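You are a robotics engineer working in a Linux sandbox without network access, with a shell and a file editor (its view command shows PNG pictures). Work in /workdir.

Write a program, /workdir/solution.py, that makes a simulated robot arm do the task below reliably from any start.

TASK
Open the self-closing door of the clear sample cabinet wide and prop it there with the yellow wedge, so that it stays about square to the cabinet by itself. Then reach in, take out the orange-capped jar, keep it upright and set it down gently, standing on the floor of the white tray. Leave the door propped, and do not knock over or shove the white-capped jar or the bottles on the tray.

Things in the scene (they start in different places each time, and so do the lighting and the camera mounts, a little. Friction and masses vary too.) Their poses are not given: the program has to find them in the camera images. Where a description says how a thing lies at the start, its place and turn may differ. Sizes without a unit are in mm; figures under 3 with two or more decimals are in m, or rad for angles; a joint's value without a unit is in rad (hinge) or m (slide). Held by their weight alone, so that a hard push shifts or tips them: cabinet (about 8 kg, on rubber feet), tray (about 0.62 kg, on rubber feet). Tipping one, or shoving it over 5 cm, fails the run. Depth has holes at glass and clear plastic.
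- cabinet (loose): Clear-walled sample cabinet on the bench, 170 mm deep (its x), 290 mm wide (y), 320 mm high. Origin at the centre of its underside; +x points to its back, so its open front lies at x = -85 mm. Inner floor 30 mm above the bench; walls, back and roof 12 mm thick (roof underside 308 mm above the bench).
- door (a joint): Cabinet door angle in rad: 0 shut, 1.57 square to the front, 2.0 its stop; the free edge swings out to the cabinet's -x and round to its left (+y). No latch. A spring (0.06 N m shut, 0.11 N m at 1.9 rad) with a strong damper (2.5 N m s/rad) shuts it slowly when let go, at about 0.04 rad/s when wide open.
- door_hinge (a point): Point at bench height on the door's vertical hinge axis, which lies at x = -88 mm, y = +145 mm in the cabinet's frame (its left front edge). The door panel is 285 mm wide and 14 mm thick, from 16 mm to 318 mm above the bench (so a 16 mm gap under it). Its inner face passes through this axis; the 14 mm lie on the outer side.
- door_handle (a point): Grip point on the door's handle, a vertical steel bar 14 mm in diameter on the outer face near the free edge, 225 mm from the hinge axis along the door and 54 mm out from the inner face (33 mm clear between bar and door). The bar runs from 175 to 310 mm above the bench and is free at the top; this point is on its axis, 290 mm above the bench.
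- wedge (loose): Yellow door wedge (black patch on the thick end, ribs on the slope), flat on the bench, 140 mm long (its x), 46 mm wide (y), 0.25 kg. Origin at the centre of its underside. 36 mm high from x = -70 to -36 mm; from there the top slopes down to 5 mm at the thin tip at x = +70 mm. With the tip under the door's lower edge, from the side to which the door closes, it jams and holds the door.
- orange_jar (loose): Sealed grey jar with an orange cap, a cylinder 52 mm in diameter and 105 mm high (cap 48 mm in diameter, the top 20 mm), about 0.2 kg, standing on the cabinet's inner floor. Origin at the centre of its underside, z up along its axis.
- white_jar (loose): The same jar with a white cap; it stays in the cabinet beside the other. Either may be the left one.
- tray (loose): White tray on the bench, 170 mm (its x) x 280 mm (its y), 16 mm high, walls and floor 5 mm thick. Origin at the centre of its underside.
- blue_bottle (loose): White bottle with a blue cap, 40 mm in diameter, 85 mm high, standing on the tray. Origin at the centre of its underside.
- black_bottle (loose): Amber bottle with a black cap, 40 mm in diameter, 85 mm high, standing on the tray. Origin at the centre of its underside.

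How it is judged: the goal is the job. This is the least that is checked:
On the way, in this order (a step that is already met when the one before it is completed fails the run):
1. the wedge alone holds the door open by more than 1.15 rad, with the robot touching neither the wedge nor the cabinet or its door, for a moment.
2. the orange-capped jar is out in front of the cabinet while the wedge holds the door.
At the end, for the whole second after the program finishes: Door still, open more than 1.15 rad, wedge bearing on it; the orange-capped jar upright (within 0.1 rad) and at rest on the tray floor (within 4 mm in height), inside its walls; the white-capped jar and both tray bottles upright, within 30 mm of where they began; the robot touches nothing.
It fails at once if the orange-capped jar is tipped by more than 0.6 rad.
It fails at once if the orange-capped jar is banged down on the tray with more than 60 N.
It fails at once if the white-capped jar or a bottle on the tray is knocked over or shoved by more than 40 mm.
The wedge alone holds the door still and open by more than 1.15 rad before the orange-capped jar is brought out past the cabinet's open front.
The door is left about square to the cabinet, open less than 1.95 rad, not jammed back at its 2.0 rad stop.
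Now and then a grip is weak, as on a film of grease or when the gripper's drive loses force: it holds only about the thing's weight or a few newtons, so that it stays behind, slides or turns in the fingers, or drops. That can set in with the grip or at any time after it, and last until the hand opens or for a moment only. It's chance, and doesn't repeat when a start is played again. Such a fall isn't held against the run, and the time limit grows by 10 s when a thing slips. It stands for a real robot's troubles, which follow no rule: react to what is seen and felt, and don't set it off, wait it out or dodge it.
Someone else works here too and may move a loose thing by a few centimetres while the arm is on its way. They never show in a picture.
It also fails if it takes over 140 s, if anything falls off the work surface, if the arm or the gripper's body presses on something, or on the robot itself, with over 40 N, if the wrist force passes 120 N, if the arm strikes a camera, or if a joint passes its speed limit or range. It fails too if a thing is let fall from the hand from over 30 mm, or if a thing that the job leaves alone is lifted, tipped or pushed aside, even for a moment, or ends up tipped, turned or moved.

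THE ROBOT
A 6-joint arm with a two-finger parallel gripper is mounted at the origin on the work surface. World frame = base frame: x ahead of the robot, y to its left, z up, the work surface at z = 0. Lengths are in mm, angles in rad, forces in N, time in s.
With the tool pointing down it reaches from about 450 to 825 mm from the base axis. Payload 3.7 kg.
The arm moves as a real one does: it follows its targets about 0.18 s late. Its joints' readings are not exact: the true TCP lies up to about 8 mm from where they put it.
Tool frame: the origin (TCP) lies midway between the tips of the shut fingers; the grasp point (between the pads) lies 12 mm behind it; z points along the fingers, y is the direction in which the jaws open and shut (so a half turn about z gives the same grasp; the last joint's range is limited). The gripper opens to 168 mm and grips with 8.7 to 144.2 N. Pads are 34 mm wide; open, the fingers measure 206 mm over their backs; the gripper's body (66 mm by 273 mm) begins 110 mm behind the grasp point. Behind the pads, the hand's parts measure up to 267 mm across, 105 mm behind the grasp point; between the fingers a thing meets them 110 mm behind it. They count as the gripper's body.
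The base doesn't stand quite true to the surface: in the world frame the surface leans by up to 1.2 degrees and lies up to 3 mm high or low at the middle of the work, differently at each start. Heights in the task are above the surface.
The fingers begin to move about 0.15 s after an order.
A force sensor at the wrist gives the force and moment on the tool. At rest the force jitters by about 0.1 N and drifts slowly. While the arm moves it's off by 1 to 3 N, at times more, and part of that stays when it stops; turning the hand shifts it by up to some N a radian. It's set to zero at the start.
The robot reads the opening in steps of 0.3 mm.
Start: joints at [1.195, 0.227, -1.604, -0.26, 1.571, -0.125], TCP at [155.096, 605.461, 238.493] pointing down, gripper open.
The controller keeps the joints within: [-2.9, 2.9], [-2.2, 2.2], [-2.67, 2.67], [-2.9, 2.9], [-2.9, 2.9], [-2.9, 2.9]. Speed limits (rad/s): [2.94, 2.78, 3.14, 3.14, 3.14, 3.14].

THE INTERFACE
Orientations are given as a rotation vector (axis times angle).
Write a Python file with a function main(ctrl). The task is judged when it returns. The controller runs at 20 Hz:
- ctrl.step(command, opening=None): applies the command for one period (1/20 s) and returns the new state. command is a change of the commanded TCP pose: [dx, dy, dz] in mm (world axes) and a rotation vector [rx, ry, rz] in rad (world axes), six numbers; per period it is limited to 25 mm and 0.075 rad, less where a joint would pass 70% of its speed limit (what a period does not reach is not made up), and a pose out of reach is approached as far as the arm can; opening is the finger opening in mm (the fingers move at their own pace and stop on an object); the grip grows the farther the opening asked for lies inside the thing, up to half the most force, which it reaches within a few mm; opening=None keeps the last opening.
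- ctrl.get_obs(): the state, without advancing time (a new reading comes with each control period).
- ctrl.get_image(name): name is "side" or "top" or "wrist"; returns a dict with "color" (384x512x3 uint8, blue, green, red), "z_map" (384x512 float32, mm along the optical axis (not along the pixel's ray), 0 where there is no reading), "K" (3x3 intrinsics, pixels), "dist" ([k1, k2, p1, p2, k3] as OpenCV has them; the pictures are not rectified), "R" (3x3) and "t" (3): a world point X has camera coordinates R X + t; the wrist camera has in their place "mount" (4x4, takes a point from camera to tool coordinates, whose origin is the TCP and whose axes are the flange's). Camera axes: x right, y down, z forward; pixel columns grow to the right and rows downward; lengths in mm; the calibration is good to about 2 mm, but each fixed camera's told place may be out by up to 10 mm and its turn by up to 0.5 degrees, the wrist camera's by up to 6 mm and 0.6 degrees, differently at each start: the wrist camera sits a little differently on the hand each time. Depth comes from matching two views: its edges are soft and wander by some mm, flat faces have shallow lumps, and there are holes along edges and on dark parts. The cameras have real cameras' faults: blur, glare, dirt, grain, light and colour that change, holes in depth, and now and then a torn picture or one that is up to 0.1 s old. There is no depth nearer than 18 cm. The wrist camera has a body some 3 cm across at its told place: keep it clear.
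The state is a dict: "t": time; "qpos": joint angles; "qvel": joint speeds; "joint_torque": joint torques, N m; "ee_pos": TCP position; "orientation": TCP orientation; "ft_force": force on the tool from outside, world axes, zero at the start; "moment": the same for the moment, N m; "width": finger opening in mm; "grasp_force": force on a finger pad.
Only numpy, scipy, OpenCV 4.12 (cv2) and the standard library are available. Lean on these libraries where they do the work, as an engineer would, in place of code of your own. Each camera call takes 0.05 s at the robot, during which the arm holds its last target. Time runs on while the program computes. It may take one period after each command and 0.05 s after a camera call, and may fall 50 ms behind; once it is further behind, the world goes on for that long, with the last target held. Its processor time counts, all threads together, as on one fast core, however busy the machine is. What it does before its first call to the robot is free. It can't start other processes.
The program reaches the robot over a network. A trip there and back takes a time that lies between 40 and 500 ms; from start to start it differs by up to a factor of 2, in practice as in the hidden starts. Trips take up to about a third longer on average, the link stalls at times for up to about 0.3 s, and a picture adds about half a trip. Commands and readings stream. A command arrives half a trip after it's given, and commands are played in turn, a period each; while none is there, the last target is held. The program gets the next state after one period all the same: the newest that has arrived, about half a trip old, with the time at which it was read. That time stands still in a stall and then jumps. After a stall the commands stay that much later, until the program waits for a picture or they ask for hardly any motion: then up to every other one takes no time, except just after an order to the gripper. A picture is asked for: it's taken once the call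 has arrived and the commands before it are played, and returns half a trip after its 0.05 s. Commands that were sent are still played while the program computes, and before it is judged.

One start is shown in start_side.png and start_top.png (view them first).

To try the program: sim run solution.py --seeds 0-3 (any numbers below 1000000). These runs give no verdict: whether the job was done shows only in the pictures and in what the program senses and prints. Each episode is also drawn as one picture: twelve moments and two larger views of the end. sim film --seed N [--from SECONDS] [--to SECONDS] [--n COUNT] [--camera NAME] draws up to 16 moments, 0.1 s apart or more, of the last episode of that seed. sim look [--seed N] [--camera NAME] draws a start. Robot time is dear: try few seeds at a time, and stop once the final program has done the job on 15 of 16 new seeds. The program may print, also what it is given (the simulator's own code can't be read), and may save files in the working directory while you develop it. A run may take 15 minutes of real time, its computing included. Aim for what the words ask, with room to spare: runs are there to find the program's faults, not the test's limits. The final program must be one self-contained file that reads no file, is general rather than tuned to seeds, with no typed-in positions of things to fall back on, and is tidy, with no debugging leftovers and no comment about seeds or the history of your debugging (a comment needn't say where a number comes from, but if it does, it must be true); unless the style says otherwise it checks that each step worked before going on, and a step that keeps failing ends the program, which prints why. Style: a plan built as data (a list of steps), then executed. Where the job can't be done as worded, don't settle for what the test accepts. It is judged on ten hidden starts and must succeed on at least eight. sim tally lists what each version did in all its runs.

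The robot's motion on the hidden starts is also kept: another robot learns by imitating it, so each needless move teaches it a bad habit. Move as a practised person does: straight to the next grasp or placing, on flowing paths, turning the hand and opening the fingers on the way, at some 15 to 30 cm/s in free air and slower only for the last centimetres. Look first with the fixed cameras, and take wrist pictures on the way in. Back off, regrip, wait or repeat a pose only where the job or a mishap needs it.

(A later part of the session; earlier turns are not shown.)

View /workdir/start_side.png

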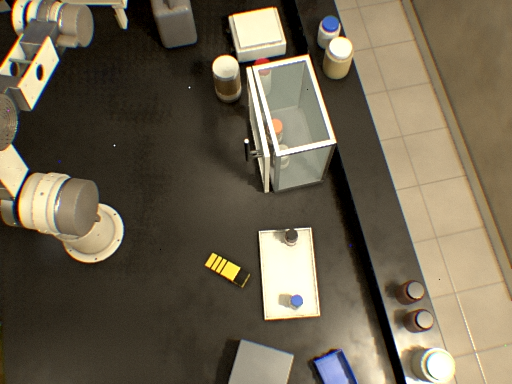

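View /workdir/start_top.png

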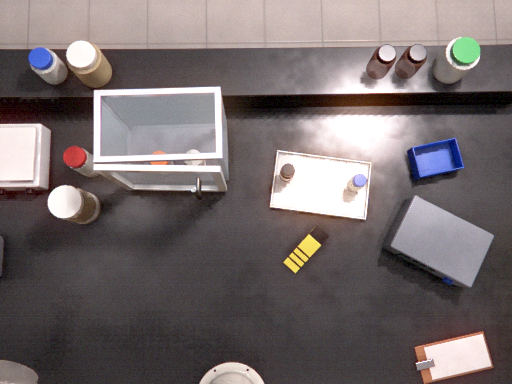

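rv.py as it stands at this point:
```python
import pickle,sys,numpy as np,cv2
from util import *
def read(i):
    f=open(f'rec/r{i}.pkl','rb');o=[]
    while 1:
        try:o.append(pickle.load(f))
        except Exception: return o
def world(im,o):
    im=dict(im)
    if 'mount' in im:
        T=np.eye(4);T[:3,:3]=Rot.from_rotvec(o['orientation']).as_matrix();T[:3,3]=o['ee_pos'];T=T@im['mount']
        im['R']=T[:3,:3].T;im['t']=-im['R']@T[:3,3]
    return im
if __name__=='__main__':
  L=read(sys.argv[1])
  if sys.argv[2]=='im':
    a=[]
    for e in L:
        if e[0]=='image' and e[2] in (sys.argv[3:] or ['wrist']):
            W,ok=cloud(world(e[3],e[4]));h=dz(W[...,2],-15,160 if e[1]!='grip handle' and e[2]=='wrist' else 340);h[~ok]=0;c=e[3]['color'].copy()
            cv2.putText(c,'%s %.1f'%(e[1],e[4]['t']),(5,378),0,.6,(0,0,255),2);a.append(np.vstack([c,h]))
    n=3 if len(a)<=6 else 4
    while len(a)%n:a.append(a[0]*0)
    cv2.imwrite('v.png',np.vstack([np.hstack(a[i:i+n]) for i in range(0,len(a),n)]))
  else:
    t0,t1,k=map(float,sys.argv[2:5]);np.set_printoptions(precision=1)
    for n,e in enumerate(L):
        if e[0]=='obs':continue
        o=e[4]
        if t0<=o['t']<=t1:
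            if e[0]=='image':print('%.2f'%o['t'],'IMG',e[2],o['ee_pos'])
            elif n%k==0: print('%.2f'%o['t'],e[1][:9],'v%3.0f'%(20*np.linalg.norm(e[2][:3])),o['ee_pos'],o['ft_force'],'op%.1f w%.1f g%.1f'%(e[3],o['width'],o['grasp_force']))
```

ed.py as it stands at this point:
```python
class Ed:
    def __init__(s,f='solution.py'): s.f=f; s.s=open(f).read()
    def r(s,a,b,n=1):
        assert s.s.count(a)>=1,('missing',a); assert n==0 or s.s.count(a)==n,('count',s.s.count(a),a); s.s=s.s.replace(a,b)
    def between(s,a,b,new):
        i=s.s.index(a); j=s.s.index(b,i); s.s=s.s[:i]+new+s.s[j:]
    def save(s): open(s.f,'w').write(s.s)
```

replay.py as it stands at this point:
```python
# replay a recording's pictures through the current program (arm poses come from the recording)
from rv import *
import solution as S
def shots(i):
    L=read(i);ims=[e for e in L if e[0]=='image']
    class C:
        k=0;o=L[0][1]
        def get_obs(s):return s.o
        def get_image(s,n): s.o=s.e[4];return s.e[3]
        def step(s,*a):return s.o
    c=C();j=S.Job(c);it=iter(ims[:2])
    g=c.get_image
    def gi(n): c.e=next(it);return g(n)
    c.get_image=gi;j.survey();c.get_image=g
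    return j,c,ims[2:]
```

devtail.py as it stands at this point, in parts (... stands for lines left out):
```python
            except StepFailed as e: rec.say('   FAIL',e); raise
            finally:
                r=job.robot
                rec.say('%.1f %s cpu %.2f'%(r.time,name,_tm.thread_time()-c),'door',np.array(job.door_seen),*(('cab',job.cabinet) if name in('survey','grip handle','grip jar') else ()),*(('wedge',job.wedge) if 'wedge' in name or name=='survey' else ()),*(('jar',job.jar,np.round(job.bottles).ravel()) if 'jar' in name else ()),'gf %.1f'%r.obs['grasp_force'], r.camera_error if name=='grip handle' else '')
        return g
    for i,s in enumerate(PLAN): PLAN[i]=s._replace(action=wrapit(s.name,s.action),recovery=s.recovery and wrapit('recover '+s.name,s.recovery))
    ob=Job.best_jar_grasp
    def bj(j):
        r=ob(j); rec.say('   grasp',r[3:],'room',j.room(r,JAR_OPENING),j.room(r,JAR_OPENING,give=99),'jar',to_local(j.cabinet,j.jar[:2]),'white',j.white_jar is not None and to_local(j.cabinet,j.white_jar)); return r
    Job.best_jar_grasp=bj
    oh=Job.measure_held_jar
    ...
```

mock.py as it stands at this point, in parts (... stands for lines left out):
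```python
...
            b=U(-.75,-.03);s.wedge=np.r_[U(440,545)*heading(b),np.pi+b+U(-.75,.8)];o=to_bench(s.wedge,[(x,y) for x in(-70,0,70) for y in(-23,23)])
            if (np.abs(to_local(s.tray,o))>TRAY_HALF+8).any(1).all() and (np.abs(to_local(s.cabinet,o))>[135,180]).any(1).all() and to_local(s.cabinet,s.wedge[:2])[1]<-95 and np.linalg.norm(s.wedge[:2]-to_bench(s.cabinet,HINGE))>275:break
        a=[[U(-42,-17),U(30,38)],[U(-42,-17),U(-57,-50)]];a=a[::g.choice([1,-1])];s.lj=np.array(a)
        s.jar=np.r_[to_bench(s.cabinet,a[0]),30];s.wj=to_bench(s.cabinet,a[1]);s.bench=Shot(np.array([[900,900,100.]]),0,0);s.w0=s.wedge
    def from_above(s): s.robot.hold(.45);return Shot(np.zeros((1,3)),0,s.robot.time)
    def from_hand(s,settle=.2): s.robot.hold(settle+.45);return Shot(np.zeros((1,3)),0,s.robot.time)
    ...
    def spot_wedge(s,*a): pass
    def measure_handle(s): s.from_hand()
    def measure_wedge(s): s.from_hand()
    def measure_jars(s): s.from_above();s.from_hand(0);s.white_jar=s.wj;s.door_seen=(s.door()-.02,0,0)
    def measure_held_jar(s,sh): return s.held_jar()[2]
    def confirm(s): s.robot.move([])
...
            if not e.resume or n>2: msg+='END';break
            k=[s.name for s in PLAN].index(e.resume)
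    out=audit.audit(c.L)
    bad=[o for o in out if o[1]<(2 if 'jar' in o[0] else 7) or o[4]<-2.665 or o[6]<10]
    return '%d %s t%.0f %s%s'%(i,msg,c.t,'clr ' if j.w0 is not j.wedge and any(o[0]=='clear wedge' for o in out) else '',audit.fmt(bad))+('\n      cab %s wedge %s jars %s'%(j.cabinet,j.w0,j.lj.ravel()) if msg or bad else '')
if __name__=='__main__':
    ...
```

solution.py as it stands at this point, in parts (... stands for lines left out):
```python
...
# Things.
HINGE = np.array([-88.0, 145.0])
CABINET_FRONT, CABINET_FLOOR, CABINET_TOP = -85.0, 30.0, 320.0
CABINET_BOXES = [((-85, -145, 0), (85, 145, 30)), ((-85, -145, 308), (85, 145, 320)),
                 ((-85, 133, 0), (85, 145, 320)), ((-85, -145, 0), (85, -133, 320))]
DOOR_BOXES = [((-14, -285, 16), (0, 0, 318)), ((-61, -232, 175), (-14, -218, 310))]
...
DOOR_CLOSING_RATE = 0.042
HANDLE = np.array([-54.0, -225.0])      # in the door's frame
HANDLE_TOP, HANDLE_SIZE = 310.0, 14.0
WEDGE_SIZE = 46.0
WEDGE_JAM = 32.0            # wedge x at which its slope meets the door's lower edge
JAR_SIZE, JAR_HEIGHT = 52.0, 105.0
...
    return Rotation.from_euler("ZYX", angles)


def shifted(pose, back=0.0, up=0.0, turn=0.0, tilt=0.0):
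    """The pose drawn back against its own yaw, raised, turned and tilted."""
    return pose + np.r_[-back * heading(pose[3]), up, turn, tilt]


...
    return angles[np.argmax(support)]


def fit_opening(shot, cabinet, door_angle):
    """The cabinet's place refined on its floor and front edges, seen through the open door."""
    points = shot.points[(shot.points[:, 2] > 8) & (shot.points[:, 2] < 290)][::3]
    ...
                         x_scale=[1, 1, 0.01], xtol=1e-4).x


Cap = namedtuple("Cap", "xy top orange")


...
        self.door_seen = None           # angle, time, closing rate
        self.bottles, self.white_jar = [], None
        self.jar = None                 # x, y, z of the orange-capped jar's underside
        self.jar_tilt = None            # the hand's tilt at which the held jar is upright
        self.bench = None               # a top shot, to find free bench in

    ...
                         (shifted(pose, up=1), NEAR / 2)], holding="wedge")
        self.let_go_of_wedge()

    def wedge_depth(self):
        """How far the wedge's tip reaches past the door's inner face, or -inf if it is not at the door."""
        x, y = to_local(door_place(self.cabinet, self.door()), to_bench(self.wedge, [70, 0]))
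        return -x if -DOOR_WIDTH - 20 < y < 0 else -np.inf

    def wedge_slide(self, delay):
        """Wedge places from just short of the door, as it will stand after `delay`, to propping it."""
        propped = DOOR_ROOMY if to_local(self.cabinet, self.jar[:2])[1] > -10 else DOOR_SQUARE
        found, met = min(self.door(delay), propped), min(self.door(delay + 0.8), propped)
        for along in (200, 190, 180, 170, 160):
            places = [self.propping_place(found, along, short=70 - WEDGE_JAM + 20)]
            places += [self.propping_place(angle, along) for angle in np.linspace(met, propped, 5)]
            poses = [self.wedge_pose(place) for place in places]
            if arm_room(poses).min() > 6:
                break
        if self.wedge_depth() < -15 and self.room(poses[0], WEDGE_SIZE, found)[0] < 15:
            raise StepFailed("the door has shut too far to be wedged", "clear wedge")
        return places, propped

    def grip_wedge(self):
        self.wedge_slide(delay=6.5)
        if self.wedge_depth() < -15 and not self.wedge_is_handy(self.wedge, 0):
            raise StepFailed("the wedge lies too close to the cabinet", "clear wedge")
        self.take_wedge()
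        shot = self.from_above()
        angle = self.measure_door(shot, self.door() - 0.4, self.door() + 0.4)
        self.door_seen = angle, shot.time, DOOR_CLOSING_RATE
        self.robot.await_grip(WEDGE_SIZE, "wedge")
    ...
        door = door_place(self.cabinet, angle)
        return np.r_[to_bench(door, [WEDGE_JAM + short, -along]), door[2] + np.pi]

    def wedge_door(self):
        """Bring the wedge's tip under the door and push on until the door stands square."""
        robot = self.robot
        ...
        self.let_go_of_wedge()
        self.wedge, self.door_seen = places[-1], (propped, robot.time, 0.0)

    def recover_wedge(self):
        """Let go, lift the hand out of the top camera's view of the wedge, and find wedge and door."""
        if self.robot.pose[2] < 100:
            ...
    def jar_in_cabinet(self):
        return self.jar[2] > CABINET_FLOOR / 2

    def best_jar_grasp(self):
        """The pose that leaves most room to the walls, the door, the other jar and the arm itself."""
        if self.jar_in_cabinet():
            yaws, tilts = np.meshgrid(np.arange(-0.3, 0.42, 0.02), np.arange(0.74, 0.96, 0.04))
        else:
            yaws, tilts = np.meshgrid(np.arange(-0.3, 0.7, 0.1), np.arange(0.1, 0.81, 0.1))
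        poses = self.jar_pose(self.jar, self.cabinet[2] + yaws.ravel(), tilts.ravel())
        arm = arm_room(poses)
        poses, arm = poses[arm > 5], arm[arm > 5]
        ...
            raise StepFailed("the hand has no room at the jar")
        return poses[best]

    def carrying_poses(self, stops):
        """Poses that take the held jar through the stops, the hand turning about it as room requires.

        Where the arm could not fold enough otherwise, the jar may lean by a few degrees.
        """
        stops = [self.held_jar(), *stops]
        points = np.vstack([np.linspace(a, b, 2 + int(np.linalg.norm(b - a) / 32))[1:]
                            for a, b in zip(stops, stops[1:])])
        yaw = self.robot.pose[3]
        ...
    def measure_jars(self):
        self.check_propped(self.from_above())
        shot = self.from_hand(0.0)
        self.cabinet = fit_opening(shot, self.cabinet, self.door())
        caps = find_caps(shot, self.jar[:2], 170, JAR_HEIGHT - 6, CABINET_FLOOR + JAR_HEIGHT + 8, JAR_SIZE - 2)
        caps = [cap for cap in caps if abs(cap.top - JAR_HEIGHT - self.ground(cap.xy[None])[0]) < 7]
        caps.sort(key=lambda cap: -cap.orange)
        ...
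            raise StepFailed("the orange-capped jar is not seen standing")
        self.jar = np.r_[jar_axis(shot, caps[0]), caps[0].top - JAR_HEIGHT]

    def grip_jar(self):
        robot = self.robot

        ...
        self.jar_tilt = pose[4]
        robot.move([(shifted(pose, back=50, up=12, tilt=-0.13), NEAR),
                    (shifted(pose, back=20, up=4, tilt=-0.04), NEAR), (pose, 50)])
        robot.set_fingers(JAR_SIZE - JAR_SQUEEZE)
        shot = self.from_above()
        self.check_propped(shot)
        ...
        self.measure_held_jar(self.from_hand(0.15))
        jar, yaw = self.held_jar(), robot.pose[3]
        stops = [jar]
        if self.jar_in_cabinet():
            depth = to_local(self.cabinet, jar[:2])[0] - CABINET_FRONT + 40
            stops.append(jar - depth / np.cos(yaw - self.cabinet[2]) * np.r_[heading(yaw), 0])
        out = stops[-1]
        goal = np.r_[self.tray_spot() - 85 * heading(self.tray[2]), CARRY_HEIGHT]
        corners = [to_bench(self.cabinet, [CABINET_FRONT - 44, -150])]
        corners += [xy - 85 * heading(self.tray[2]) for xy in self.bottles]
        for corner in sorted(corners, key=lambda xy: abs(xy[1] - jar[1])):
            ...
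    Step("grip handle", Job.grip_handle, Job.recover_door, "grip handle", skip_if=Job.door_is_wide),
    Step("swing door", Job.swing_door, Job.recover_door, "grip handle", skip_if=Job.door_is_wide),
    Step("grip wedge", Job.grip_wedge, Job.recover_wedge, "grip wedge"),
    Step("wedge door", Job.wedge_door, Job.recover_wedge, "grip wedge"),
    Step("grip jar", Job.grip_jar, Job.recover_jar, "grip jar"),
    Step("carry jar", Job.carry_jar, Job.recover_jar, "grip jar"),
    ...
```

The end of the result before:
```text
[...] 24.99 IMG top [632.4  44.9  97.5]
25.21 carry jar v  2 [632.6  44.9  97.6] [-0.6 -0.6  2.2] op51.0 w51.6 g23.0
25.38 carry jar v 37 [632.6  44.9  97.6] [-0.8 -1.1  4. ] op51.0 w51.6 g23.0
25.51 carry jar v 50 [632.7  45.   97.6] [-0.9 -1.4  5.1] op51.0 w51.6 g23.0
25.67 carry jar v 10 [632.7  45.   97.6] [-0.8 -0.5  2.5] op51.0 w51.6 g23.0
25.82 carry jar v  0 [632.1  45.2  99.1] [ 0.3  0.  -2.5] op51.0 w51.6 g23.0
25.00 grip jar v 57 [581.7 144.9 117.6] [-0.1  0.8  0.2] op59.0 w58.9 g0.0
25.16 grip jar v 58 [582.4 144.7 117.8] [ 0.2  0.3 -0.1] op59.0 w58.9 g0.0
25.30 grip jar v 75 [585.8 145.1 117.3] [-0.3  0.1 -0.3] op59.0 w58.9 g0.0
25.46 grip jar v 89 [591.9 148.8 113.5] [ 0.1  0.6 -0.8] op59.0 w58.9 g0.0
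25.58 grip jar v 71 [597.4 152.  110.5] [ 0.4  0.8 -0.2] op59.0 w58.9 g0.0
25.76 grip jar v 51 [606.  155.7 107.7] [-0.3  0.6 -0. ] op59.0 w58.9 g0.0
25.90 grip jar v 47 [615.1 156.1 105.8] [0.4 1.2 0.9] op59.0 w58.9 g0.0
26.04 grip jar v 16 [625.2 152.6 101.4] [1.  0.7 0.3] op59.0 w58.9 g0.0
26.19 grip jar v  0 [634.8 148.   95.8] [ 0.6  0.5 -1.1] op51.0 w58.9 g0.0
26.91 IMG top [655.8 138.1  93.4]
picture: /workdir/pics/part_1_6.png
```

```bash
cd /workdir; cat > t5.py <<'E'
from rv import *
import solution as S
i,t0,t1=int(sys.argv[1]),float(sys.argv[2]),float(sys.argv[3]);np.set_printoptions(precision=2);lf=None
for e in read(i):
    if e[0]!='step':continue
    cab,door,wj,bot,lean,fl=e[5];o=e[4];ln=Rot.from_rotvec(lean).inv()
    if fl!=lf: print(e[1],'floor %.1f'%fl,np.degrees(lean));lf=fl
    if t0<=o['t']<=t1:
        y,p,_=(ln*Rot.from_rotvec(o['orientation'])).as_euler('ZYX');pose=np.r_[ln.apply(o['ee_pos']-[0,0,fl]),y,-p]
        sp=S.hand_spheres(o['width']);P=S.hand_rotation(pose).apply(sp[:,:3])+pose[:3];_,a,b=S.arm_joints(pose)
        P=np.vstack([P,np.linspace(a[0],b[0],7)]);r=np.r_[sp[:,3],65,[37]*6];sp=np.vstack([sp,np.full((7,4),999)])
        D=[S.boxes_distance(P,cab,S.CABINET_BOXES)-r,S.boxes_distance(P,S.door_place(cab,door),S.DOOR_BOXES)-r]+([S.cylinder_distance(P,wj,52,135)-r] if wj is not None else [])
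        print('%.2f'%o['t'],pose,*['%.0f %s'%(d.min(),sp[d.argmin(),:3].round()) for d in D])
E
python3 t5.py 12 23.3 25.3;python3 t5.py 7 25.6 26.5; python3 t5.py 5 31.2 31.8
```

View /workdir/pics/part_1_6.png

```text
grip handle floor 5.3 [0.02 0.55 0.  ]
grip handle floor 2.9 [0.02 0.55 0.  ]
grip wedge floor 4.6 [0.02 0.55 0.  ]
grip jar floor 1.1 [0.02 0.55 0.  ]
23.31 [570.35  16.36 124.28   0.41   0.62] -2 [  24.  137. -120.] 29 [  33. -137. -120.] 9 [17. 48.  0.]
23.34 [570.36  16.35 124.28   0.41   0.62] -2 [  24.  137. -120.] 29 [  33. -137. -120.] 9 [17. 48.  0.]
23.40 [570.36  16.33 124.28   0.41   0.62] -2 [  24.  137. -120.] 29 [  33. -137. -120.] 9 [17. 48.  0.]
23.44 [570.37  16.32 124.28   0.41   0.62] -2 [  24.  137. -120.] 29 [  33. -137. -120.] 9 [17. 48.  0.]
23.50 [570.37  16.32 124.28   0.41   0.62] -2 [  24.  137. -120.] 29 [  33. -137. -120.] 9 [17. 48.  0.]
23.55 [570.37  16.32 124.24   0.41   0.62] -2 [  24.  137. -120.] 29 [  33. -137. -120.] 9 [17. 48.  0.]
23.60 [570.4   16.33 124.11   0.41   0.62] -2 [  24.  137. -120.] 29 [  33. -137. -120.] 9 [17. 48.  0.]
23.65 [570.92  16.2  124.57   0.41   0.62] -3 [  24.  137. -120.] 29 [  33. -137. -120.] 9 [17. 48.  0.]
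23.70 [572.08  16.17 125.42   0.41   0.63] -3 [  24.  137. -120.] 29 [  33. -137. -120.] 8 [17. 48.  0.]
23.75 [573.8   16.64 125.9    0.4    0.64] -3 [  24.  137. -120.] 29 [  33. -137. -120.] 7 [17. 48.  0.]
23.80 [575.93  17.68 125.52   0.4    0.65] -2 [  24.  137. -120.] 28 [  33. -137. -120.] 6 [17. 48.  0.]
23.85 [578.32  19.28 123.97   0.39   0.66] -1 [  24.  137. -120.] 26 [  33. -137. -120.] 5 [17. 48.  0.]
23.90 [580.79  21.3  121.26   0.38   0.67] -1 [  33.  137. -140.] 23 [  33. -137. -120.] 4 [17. 48.  0.]
23.95 [583.37  23.53 117.92   0.38   0.68] 0 [  14.  137. -120.] 21 [  33. -137. -120.] 5 [17. 48.  0.]
23.99 [585.68  25.39 115.16   0.37   0.69] 1 [  14.  137. -120.] 19 [  33. -137. -120.] 5 [17. 48.  0.]
24.05 [589.36  27.8  111.95   0.37   0.7 ] 3 [  33.  137. -150.] 16 [  33. -137. -120.] 5 [17. 48.  0.]
24.10 [592.93  29.62 110.01   0.36   0.71] 3 [  33.  137. -150.] 14 [  33. -137. -120.] 5 [17. 48.  0.]
24.16 [597.42  31.5  108.48   0.36   0.73] 4 [   5.  137. -120.] 13 [  33. -137. -120.] 5 [ 17.  48. -10.]
24.20 [600.67  32.73 107.57   0.36   0.74] 4 [  33.  137. -161.] 12 [  33. -137. -120.] 5 [ 6. 48.  0.]
24.25 [604.41  34.13 106.45   0.36   0.75] 3 [  -5.  137. -120.] 11 [  33. -137. -120.] 5 [ 17.  48. -20.]
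24.30 [607.85  35.45 105.25   0.36   0.76] 4 [  33.  137. -161.] 10 [  33. -137. -120.] 5 [-6. 48.  0.]
24.35 [610.95  36.68 104.11   0.36   0.77] 4 [ -14.  137. -120.] 9 [  33. -137. -120.] 6 [  6.  48. -20.]
24.40 [613.79  37.81 103.21   0.36   0.78] 4 [ -14.  137. -120.] 8 [  33. -137. -120.] 5 [  6.  48. -20.]
24.45 [616.48  38.85 102.75   0.36   0.78] 4 [  33.  137. -171.] 7 [  33. -137. -120.] 6 [-17.  48.   0.]
24.50 [619.16  39.87 102.8    0.36   0.79] 4 [ -24.  137. -120.] 6 [  33. -137. -120.] 6 [  6.  48. -30.]
25.12 [631.59  44.87 102.53   0.36   0.82] 5 [  33.  137. -191.] 2 [  33. -137. -120.] 10 [-17.  45. -20.]
25.17 [631.62  44.88 102.53   0.36   0.82] 5 [  33.  137. -191.] 2 [  33. -137. -120.] 10 [-17.  45. -20.]
25.21 [631.64  44.89 102.52   0.36   0.82] 5 [  33.  137. -191.] 2 [  33. -137. -120.] 10 [-17.  45. -20.]
25.27 [631.66  44.91 102.52   0.36   0.82] 5 [  33.  137. -191.] 2 [  33. -137. -120.] 10 [-17.  45. -20.]
carry jar floor -1.1 [0.02 0.55 0.  ]
set jar down floor 2.3 [0.02 0.55 0.  ]
grip handle floor 7.6 [-0.06  0.79  0.  ]
grip handle floor 2.6 [-0.06  0.79  0.  ]
grip wedge floor 4.6 [-0.06  0.79  0.  ]
grip jar floor 0.0 [-0.06  0.79  0.  ]
25.65 [598.82 153.37 117.54  -0.32   0.67] 35 [17. 48.  0.] 21 [ -33. -137. -262.] 17 [ 17. -48.   0.]
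25.71 [601.7  154.58 116.68  -0.34   0.67] 34 [  24. -137. -120.] 16 [ -33. -137. -262.] 14 [ 17. -48.   0.]
25.76 [604.44 155.54 116.22  -0.36   0.68] 31 [  33. -137. -140.] 11 [ -33. -137. -262.] 12 [ 17. -48.   0.]
25.79 [606.43 156.06 116.03  -0.37   0.69] 29 [  14. -137. -120.] 9 [ -33. -137. -262.] 10 [ 17. -48.   0.]
25.85 [610.12 156.37 115.32  -0.39   0.7 ] 27 [  33. -137. -150.] 6 [ -33. -137. -262.] 9 [ 17. -48.   0.]
25.90 [613.54 155.97 114.43  -0.39   0.71] 25 [   5. -137. -120.] 4 [ -33. -137. -262.] 8 [ 17. -48. -10.]
25.93 [615.94 155.35 113.71  -0.4    0.72] 25 [  33. -137. -161.] 3 [ -33. -137. -262.] 7 [ 17. -48. -10.]
26.00 [620.79 153.6  111.73  -0.4    0.73] 24 [  -5. -137. -120.] 3 [ -33. -137. -262.] 7 [  6. -48. -10.]
26.04 [623.74 152.48 110.2   -0.41   0.74] 24 [  33. -137. -171.] 3 [ -33. -137. -262.] 7 [  6. -48. -10.]
26.10 [627.72 150.74 107.91  -0.41   0.75] 23 [ -14. -137. -120.] 3 [ -33. -137. -262.] 7 [  6. -48. -20.]
26.16 [631.45 148.9  105.76  -0.41   0.76] 24 [  33. -137. -171.] 4 [ -33. -137. -262.] 7 [ -6. -48. -10.]
26.19 [633.43 147.89 104.7   -0.41   0.77] 24 [ -24. -137. -120.] 5 [ -33. -137. -262.] 7 [-17. -48.   0.]
carry jar floor -1.2 [-0.06  0.79  0.  ]
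set jar down floor 4.8 [-0.06  0.79  0.  ]
grip handle floor -3.8 [-0.39 -0.36  0.  ]
grip handle floor -14.0 [-0.39 -0.36  0.  ]
grip wedge floor -12.0 [-0.39 -0.36  0.  ]
grip jar floor -16.4 [-0.39 -0.36  0.  ]
carry jar floor -16.6 [-0.39 -0.36  0.  ]
31.23 [562.4  116.43 108.31   0.56   0.83] 33 [  33.  101. -120.] 158 [  33. -137. -120.] 43 [17. 45.  0.]
31.28 [560.64 104.17 107.3    0.57   0.83] 35 [  6.  45. -30.] 170 [ 17. -45.   0.] 47 [17. 45.  0.]
31.32 [559.42  95.67 106.77   0.57   0.83] 29 [-17.  45.   0.] 179 [ 17. -45.   0.] 51 [17. 45.  0.]
31.38 [557.76  84.09 106.21   0.56   0.83] 20 [-6. 45.  0.] 190 [  33. -137. -120.] 59 [17. 45.  0.]
31.43 [556.33  74.98 105.88   0.55   0.82] 13 [ 6. 45.  0.] 196 [  33. -137. -120.] 66 [17. 45.  0.]
31.48 [554.8   66.31 105.05   0.53   0.81] 7 [17. 45.  0.] 202 [  33. -137. -120.] 73 [17. 45.  0.]
31.52 [553.65  59.57 104.63   0.51   0.81] 3 [17. 45.  0.] 206 [  33. -137. -120.] 79 [17. 45.  0.]
31.57 [552.39  51.88 104.45   0.5    0.8 ] 3 [17. 45.  0.] 211 [  33. -137. -120.] 85 [17. 45.  0.]
31.61 [551.58  46.49 104.3    0.49   0.8 ] 5 [17. 45.  0.] 215 [  33. -137. -120.] 90 [17. 45.  0.]
31.68 [550.1   34.77 104.     0.48   0.81] 16 [17. 45.  0.] 226 [  33. -137. -120.] 99 [ 17. -45.   0.]
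31.72 [549.2   26.93 103.7    0.48   0.81] 23 [17. 45.  0.] 234 [  33. -137. -120.] 101 [ 17. -45.   0.]
31.78 [547.7   13.41 102.77   0.48   0.82] 37 [17. 45.  0.] 248 [  33. -137. -120.] 106 [ 17. -45.   0.]
set jar down floor -12.1 [-0.39 -0.36  0.  ]
```

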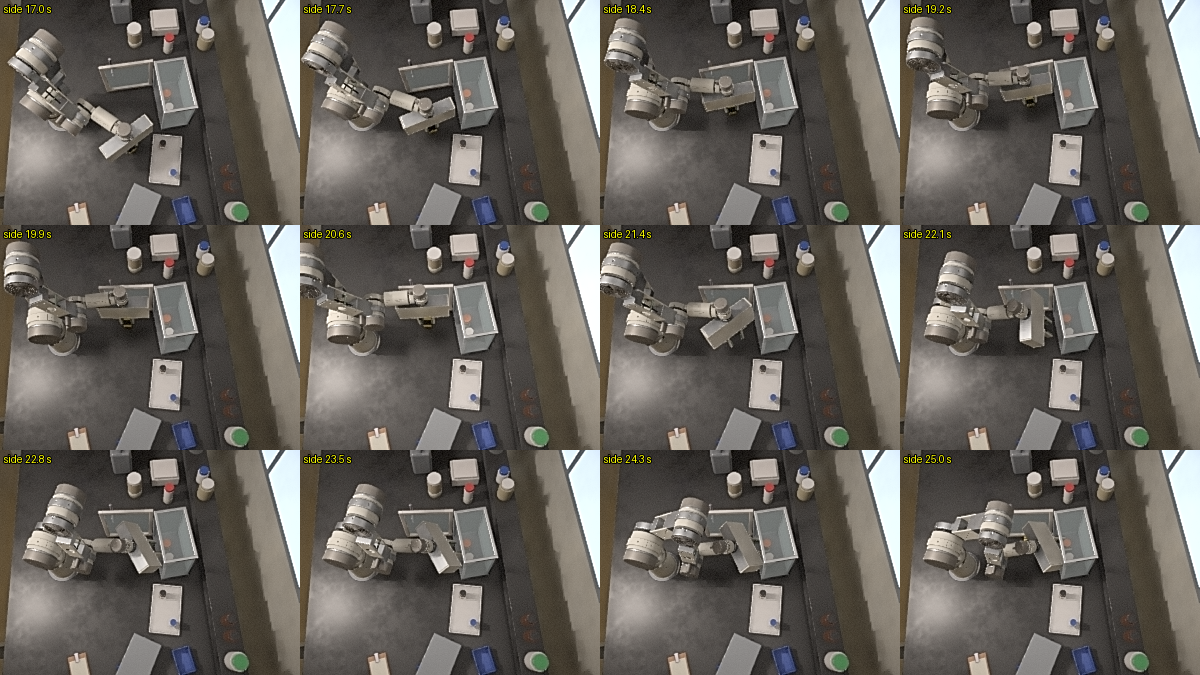

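```bash
cd /workdir; cat > plan.py <<'E'
from rv import *
import solution as S
out=[]
for i in sys.argv[1:]:
  L=read(i)
  for n,e in enumerate(L):
    if e[0]=='image' and e[1]=='grip jar' and e[2]=='wrist':break
  st=L[n+1][5];cab=st[0];pre=[x for x in L[:n] if x[0]=='step'][-1][5][0]
  ce=np.array([float(x) for x in [l for l in open(f'rec/r{i}.txt') if 'grip handle cpu' in l][0].split('[')[-1].strip(' ]\n').split()])
  e[3]['mount'][:3,3]-=ce
  W,ok=cloud(world(e[3],e[4]));P=Rot.from_rotvec(st[4]).inv().apply(W[ok]-[0,0,st[5]]);P[:,:2]=S.to_local(cab,P[:,:2])
  im=np.zeros((650,1000,3),np.uint8);k=3
  P=P[np.argsort(P[:,2])];col=dz(P[:,2:3],-10,200)[:,0]
  u=(520-k*P[:,1]).astype(int);v=(260-k*P[:,0]).astype(int);m=(u>=0)&(u<999)&(v>=0)&(v<649)
  for a in(0,1):im[v[m]+a,u[m]]=col[m];im[v[m]+a,u[m]+1]=col[m]
  for y in(-145,-133,133,145):cv2.line(im,(520-k*y,0),(520-k*y,1100),(255,255,255))
  for x in(-85,73):cv2.line(im,(0,260-k*x),(1500,260-k*x),(255,255,255))
  d=S.to_local(cab,S.to_bench(S.door_place(cab,st[1]),[[0,0],[0,-100]]));cv2.line(im,*[(int(520-k*y),int(260-k*x)) for x,y in d],(255,0,255))
  out.append(im);print(i,cab-pre)
if len(out)%2:out.append(im*0)
cv2.imwrite('v.png',np.vstack([np.hstack(out[i:i+2]) for i in range(0,len(out),2)]))
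E
python3 plan.py 12 11 5 7
```

View /workdir/v.png

```text
12 [-4.466 -3.335 -0.029]
11 [-5.502 -2.361 -0.018]
5 [-1.633 -3.598 -0.014]
7 [-0.524  6.818  0.002]
```

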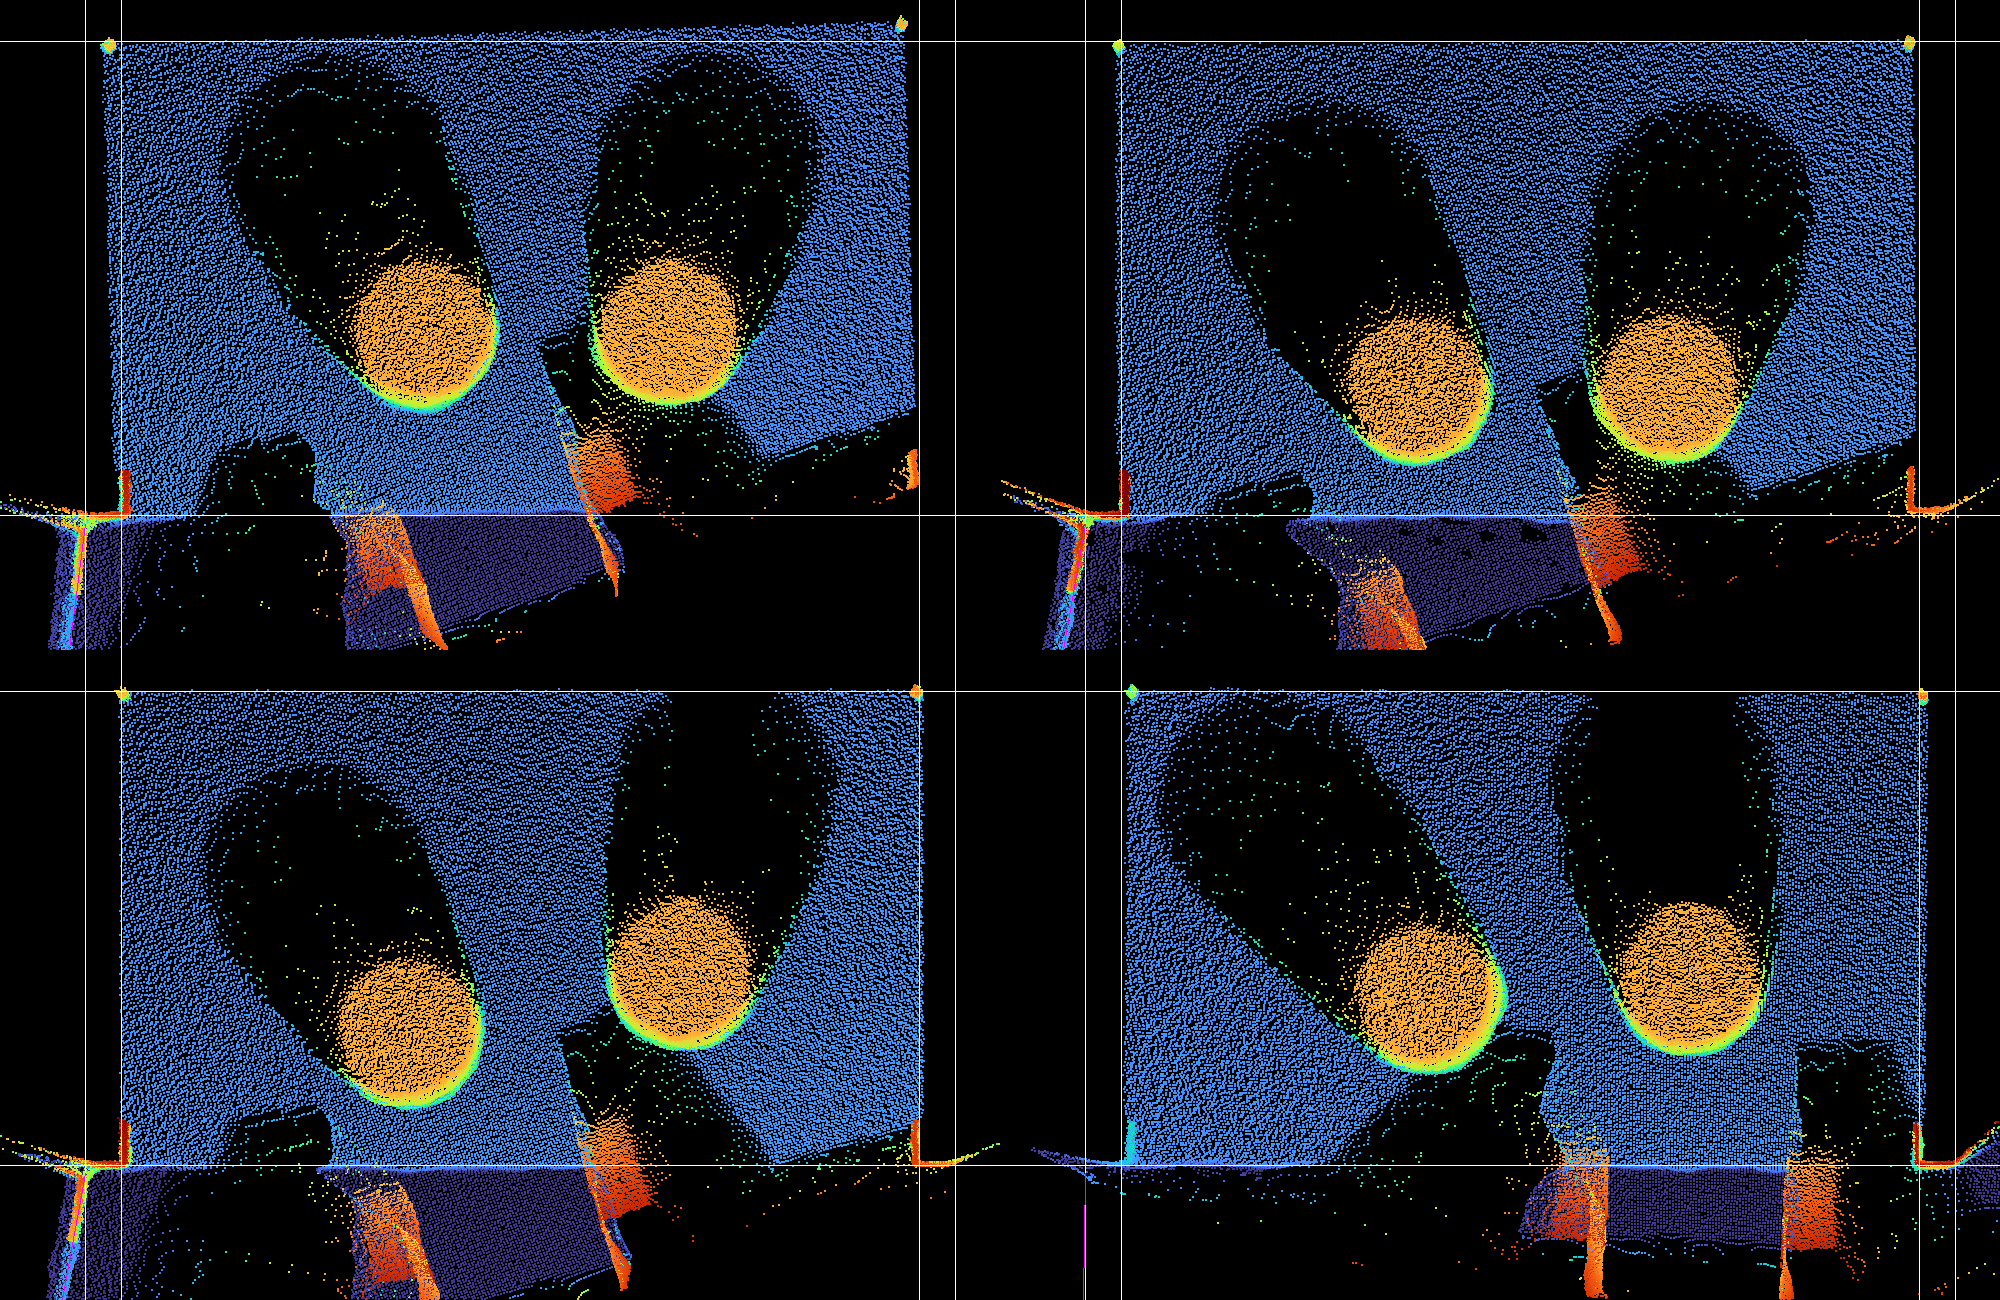

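```bash
cd /workdir; python3 - <<'E'
from ed import Ed
e=Ed()
e.between("def fit_opening(","Cap = namedtuple",'''def fit_floor(shot, cabinet):
    """The cabinet's place refined on its floor's side and back edges, seen through the open door."""
    local = to_local(cabinet, shot.points[np.abs(shot.points[:, 2] - CABINET_FLOOR) < 3, :2])
    local = local[(local[:, 0] > -65) & (local[:, 0] < 95) & (np.abs(local[:, 1]) < 150)]
    if len(local) < 1000:
        raise StepFailed("the cabinet's floor is not seen")
    yaw = (np.radians(cv2.minAreaRect(local.astype(np.float32))[2]) + np.pi / 4) % (np.pi / 2) - np.pi / 4
    (_, right), (back, left) = np.percentile(turned(local, -yaw), [0.1, 99.9], axis=0)
    if abs(left - right - 2 * CABINET_INSIDE[1]) > 7 or abs(yaw) > 0.06:
        raise StepFailed("the edges of the cabinet's floor are not seen")
    centre = turned([back - CABINET_INSIDE[0], (left + right) / 2], yaw)
    return np.r_[to_bench(cabinet, centre), cabinet[2] + yaw]


''')
e.r("CABINET_BOXES =","CABINET_INSIDE = (73.0, 133.0)          # x of the back wall, y of the left wall\nCABINET_BOXES =")
e.r("        self.cabinet = fit_opening(shot, self.cabinet, self.door())\n","        if self.jar_in_cabinet():\n            self.cabinet = fit_floor(shot, self.cabinet)\n")
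# approach-aware grasp
e.between("        poses = self.jar_pose(self.jar, self.cabinet[2] + yaws","    def carrying_poses",'''        grasps = self.jar_pose(self.jar, self.cabinet[2] + yaws.ravel(), tilts.ravel())
        ways = np.stack([shifted(grasps, back=56, up=14, tilt=-0.15), shifted(grasps, back=24, up=4, tilt=-0.05),
                         grasps], 1)
        arm = arm_room(ways.reshape(-1, 5)).reshape(-1, 3).min(1)
        ways, arm = ways[arm > 2], arm[arm > 2]
        if not len(ways):
            raise StepFailed("the jar is out of the arm's reach")
        room = self.room(ways[:, -1], JAR_OPENING, give=3)
        best = np.argsort(-room)[:40]
        ways, arm, room = ways[best], arm[best], room[best]
        for stage in (0, 1):
            room = np.minimum(room, self.room(ways[:, stage], JAR_OPENING, give=3))
        best = np.argmax(np.minimum(room, 11 if self.jar_in_cabinet() else 30) + 0.03 * np.minimum(arm, 40))
        if room[best] < 2:
            raise StepFailed("the hand has no room at the jar")
        return ways[best]

''')
e.r('''    def best_jar_grasp(self):
        """The pose that leaves most room''','''    def way_to_jar(self):
        """Poses up to the grasp that leave most room''')
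e.r("    return pose + np.r_[-back * heading(pose[3]), up, turn, tilt]","""    pose = pose + np.array([0, 0, up, 0, tilt])
    pose[..., :2] -= back * heading(pose[..., 3]).T
    return pose""")
e.r("def shifted(pose, back=0.0, up=0.0, turn=0.0, tilt=0.0):","def shifted(pose, back=0.0, up=0.0, tilt=0.0):")
e.r("raised, turned and tilted.","raised and tilted.")
e.between("    def grip_jar(","        robot.set_fingers(JAR_SIZE",'''    def jar_viewpoint(self):
        """Lined up with the jar, but clear of the cabinet even if the jar is not quite where expected."""
        if self.jar_in_cabinet():
            x, y = to_local(self.cabinet, self.jar[:2])
            side = np.interp(y, [-50, 35], [-0.2, 0.28])
            yaws, back = [self.cabinet[2] + side], (x - CABINET_FRONT + 36) / np.cos(side)
        else:
            yaws, back = self.robot.pose[3] + np.array([0, 0.2, -0.2]), 70
        poses = np.array([shifted(self.jar_pose(self.jar, yaw, tilt), back=back, up=20)
                          for yaw in yaws for tilt in (0.62, 0.55, 0.48, 0.4, 0.3, 0.2, 0.1)])
        return poses[np.minimum(arm_room(poses), 6).argmax()]

    def grip_jar(self):
        robot = self.robot
        self.home_in(self.jar_viewpoint, self.measure_jars, JAR_OPENING, 40)
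        way = self.way_to_jar()
        self.jar_tilt = way[-1, 4]
        robot.move(zip(way, (120, NEAR, 50)))
''')
e.r("corners = [to_bench(self.cabinet, [CABINET_FRONT - 44, -150])]","corners = [to_bench(self.cabinet, [CABINET_FRONT - 54, y]) for y in (-90, -150)]")
e.r("np.linalg.norm(b - a) / 32","np.linalg.norm(b - a) / 26")
# wedge: carry, look, slide
e.between("    def wedge_door(","    def recover_wedge",'''    def carry_wedge(self):
        """Carry the wedge low to the door, tip first, and see how it hangs in the fingers."""
        robot = self.robot
        places, _ = self.wedge_slide(delay=3.4)
        corners = [[-114, y, 12, 5] for y in (-23, 23)] + [[26, y, 10, 10] for y in (-16, 16)]
        robot.way_out = [(shifted(robot.pose, up=24), NEAR)]
        robot.move(self.route(shifted(self.wedge_pose(places[0]), up=14), WEDGE_SIZE, CARRY, corners, rises=[0]),
                   holding="wedge")
        points, pose = self.from_hand(0.15).points, robot.pose
        thick_end = (np.abs(to_local(pose[[0, 1, 3]], points[:, :2]) - [8, 0]) < 13).all(1)
        if thick_end.sum() > 50:
            self.wedge_sag = pose[2] + WEDGE_HEIGHT - WEDGE_GRIP_Z - np.median(points[thick_end, 2])
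        if self.wedge_sag > 11:
            raise StepFailed("the wedge has slid in the fingers")

    def wedge_door(self):
        """Slide the wedge's tip under the door and push on until the door stands square."""
        robot = self.robot
        places, propped = self.wedge_slide(delay=0.2)
        poses = [shifted(self.wedge_pose(place), up=1.5 + self.wedge_sag) for place in places]
        legs = [(pose, 70) for pose in poses[2:]]
        if not self.wedge_at_door():
            start = robot.pose
            landing = start + 0.25 * (poses[1] - start)
            landing[2] = poses[1][2]
            legs = [(landing, NEAR), (poses[1], NEAR)] + legs
        robot.move(legs, holding="wedge")
        self.let_go_of_wedge()
        self.wedge, self.door_seen = places[-1], (propped, robot.time, 0.0)

''')
e.between("    def wedge_depth(","    def wedge_slide",'''    def wedge_at_door(self):
        """Whether the wedge lies with its tip at or under the door."""
        x, y = to_local(door_place(self.cabinet, self.door()), to_bench(self.wedge, [70, 0]))
        return -70 < x < 15 and -DOOR_WIDTH - 20 < y < 0

''')
e.r("self.wedge_depth() < -15","not self.wedge_at_door()",0)
e.r("        self.take_wedge()\n","        self.take_wedge()\n        self.wedge_sag = 0.0\n")
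e.r("        self.jar_tilt = None ","        self.wedge_sag = 0.0            # how much lower the wedge hangs than it was gripped\n        self.jar_tilt = None ")
e.r("WEDGE_SIZE = 46.0","WEDGE_SIZE, WEDGE_HEIGHT = 46.0, 36.0");e.r("[36, 5]","[WEDGE_HEIGHT, 5]")
e.r('''    Step("wedge door"''','''    Step("carry wedge", Job.carry_wedge, Job.recover_wedge, "grip wedge", skip_if=Job.wedge_at_door),
    Step("wedge door"''')
e.r("self.wedge_slide(delay=6.5)","self.wedge_slide(delay=7.5)")
e.r("short=70 - WEDGE_JAM + 20","short=70 - WEDGE_JAM + 22")
e.save()
e=Ed('devtail.py');e.r("best_jar_grasp","way_to_jar",0);e.r("r=ob(j); rec.say('   grasp',r[3:]","r=ob(j); rec.say('   grasp',r[-1,3:]");e.r("('wedge',job.wedge)","('wedge',job.wedge,'sag %.1f floor %.1f'%(job.wedge_sag,r.floor))");e.save()
e=Ed('mock.py')
e.r("s.jar=np.r_[to_bench(s.cabinet,a[0]),30];","s.tj=np.r_[to_bench(s.cabinet,a[0]),30];s.jar=s.tj+np.r_[U(-12,12,2),0];")
e.r("s.white_jar=s.wj;","s.white_jar=s.wj;s.jar=s.tj.copy();")
e.r("o[1]<(2 if","o[1]<(1.5 if");e.save()
E
cat > t6.py <<'E'
from replay import *
for i in range(1,13):
  if i==2: continue
  L=read(i)
  for n,e in enumerate(L):
    if e[0]=='image' and e[1]=='grip jar' and e[2]=='wrist':break
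  st=L[n+1][5];pre=[x for x in L[:n] if x[0]=='step'][-1][5][0]
  ce=np.array([float(x) for x in [l for l in open(f'rec/r{i}.txt') if 'grip handle cpu' in l][0].split('[')[-1].strip(' ]\n').split()])
  e[3]['mount'][:3,3]-=ce
  W,ok=cloud(world(e[3],e[4]));P=Rot.from_rotvec(st[4]).inv().apply(W[ok]-[0,0,st[5]])
  c=S.fit_floor(S.Shot(P,0,0),pre);l=S.to_local(c,P[:,:2]);po=(P[:,2]>45)&(np.abs(l[:,0]+77)<5)
  print(i,c-pre,c-st[0],'posts',[np.median(l[po&(np.abs(l[:,1]-y)<7),1]).round(1) for y in(131,-131)],'front',np.median(l[(np.abs(P[:,2]-15)<6)&(np.abs(l[:,1])<120)&(np.abs(l[:,0]+85)<8),0]).round(1))
E
python3 t6.py 2>/dev/null;OMP_NUM_THREADS=1 python3 mock.py 0 100 | grep -v "^ *cab"
```

```text
1 [-4.242 -0.694  0.   ] [-0.642 -2.676 -0.01 ] posts [np.float64(131.3), np.float64(-130.5)] front -85.5
3 [-0.619 -1.068 -0.011] [-0.066  1.155  0.007] posts [np.float64(130.7), np.float64(-131.6)] front -86.1
4 [ 1.234 -1.855  0.002] [0.076 0.873 0.002] posts [np.float64(130.5), np.float64(-131.1)] front -85.5
5 [-1.672 -4.08  -0.011] [-0.039 -0.482  0.003] posts [np.float64(132.6), np.float64(-130.8)] front -85.9
6 [-1.162  1.041  0.004] [ 0.539 -0.88  -0.006] posts [np.float64(131.1), np.float64(-131.8)] front -86.5
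7 [-0.927  4.941 -0.   ] [-0.404 -1.878 -0.002] posts [np.float64(131.5), np.float64(-130.5)] front -85.2
8 [-4.48  -2.304 -0.017] [-0.567 -2.038 -0.009] posts [np.float64(131.0), np.float64(-130.7)] front -85.3
9 [-1.424  0.084 -0.   ] [-0.192 -1.993 -0.005] posts [np.float64(131.0), np.float64(-130.9)] front -85.4
10 [-4.424  2.215 -0.001] [-0.265 -0.137 -0.004] posts [np.float64(130.9), np.float64(-132.7)] front -85.3
11 [-6.004 -0.691 -0.013] [-0.502  1.67   0.005] posts [np.float64(130.6), np.float64(-131.3)] front -84.9
12 [-1.988  0.674 -0.   ] [2.478 4.009 0.029] posts [np.float64(130.1), np.float64(-132.7)] front -86.3
The wedge lies too close to the shut door to be grasped; opening the door first.
The wedge lies too close to the shut door to be grasped; opening the door first.
0  t37 clr 
6  t36 clr 
8  t33 carry jar r4@26.0 F0 q4 -2.61 s9
12  t33 carry jar r6@25.3 F0 q3 -2.68 q4 -2.60 s11
13  t33 carry jar r8@26.2 F0 q3 -2.67 q4 -2.57 s15
30  t33 grip jar r1@23.4 F0 q4 -2.57 s17 | carry jar r2@26.0 F0 q3 -2.67 q4 -2.58 s14
34  t38 clr carry jar r12@31.1 F0 q3 -2.71 q4 -2.76 s-11
44  t37 clr 
45  t37 clr 
53  t33 carry jar r4@25.9 F0 q3 -2.68 q4 -2.59 s12
54  t32 grip wedge r7@11.2 F0 | carry wedge r7@14.0 F0 q3 -2.63 | carry jar r3@24.6 F0 q3 -2.68 q4 -2.57 s15
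58  t34 carry jar r6@26.4 F0 q3 -2.62 q4 -2.60 s9
65  t34 carry jar r6@27.3 F0 q3 -2.67 q4 -2.57 s16 | confirm r6@33.7 F0
74  t37 clr grip jar r0@27.6 F0 | carry jar r1@30.2 F0 q4 -2.55 s20
81  t36 clr 
83  t36 clr 
86  t36 clr 
87  t34 carry jar r4@26.5 F0 q4 -2.60 s9
89 FAIL clear wedge: there is no free place to shift the wedge to; END t5 
93  t36 clr 
94  t32 grip wedge r3@11.5 F0
95  t32 carry jar r7@25.3 F0 q4 -2.60 s9
```

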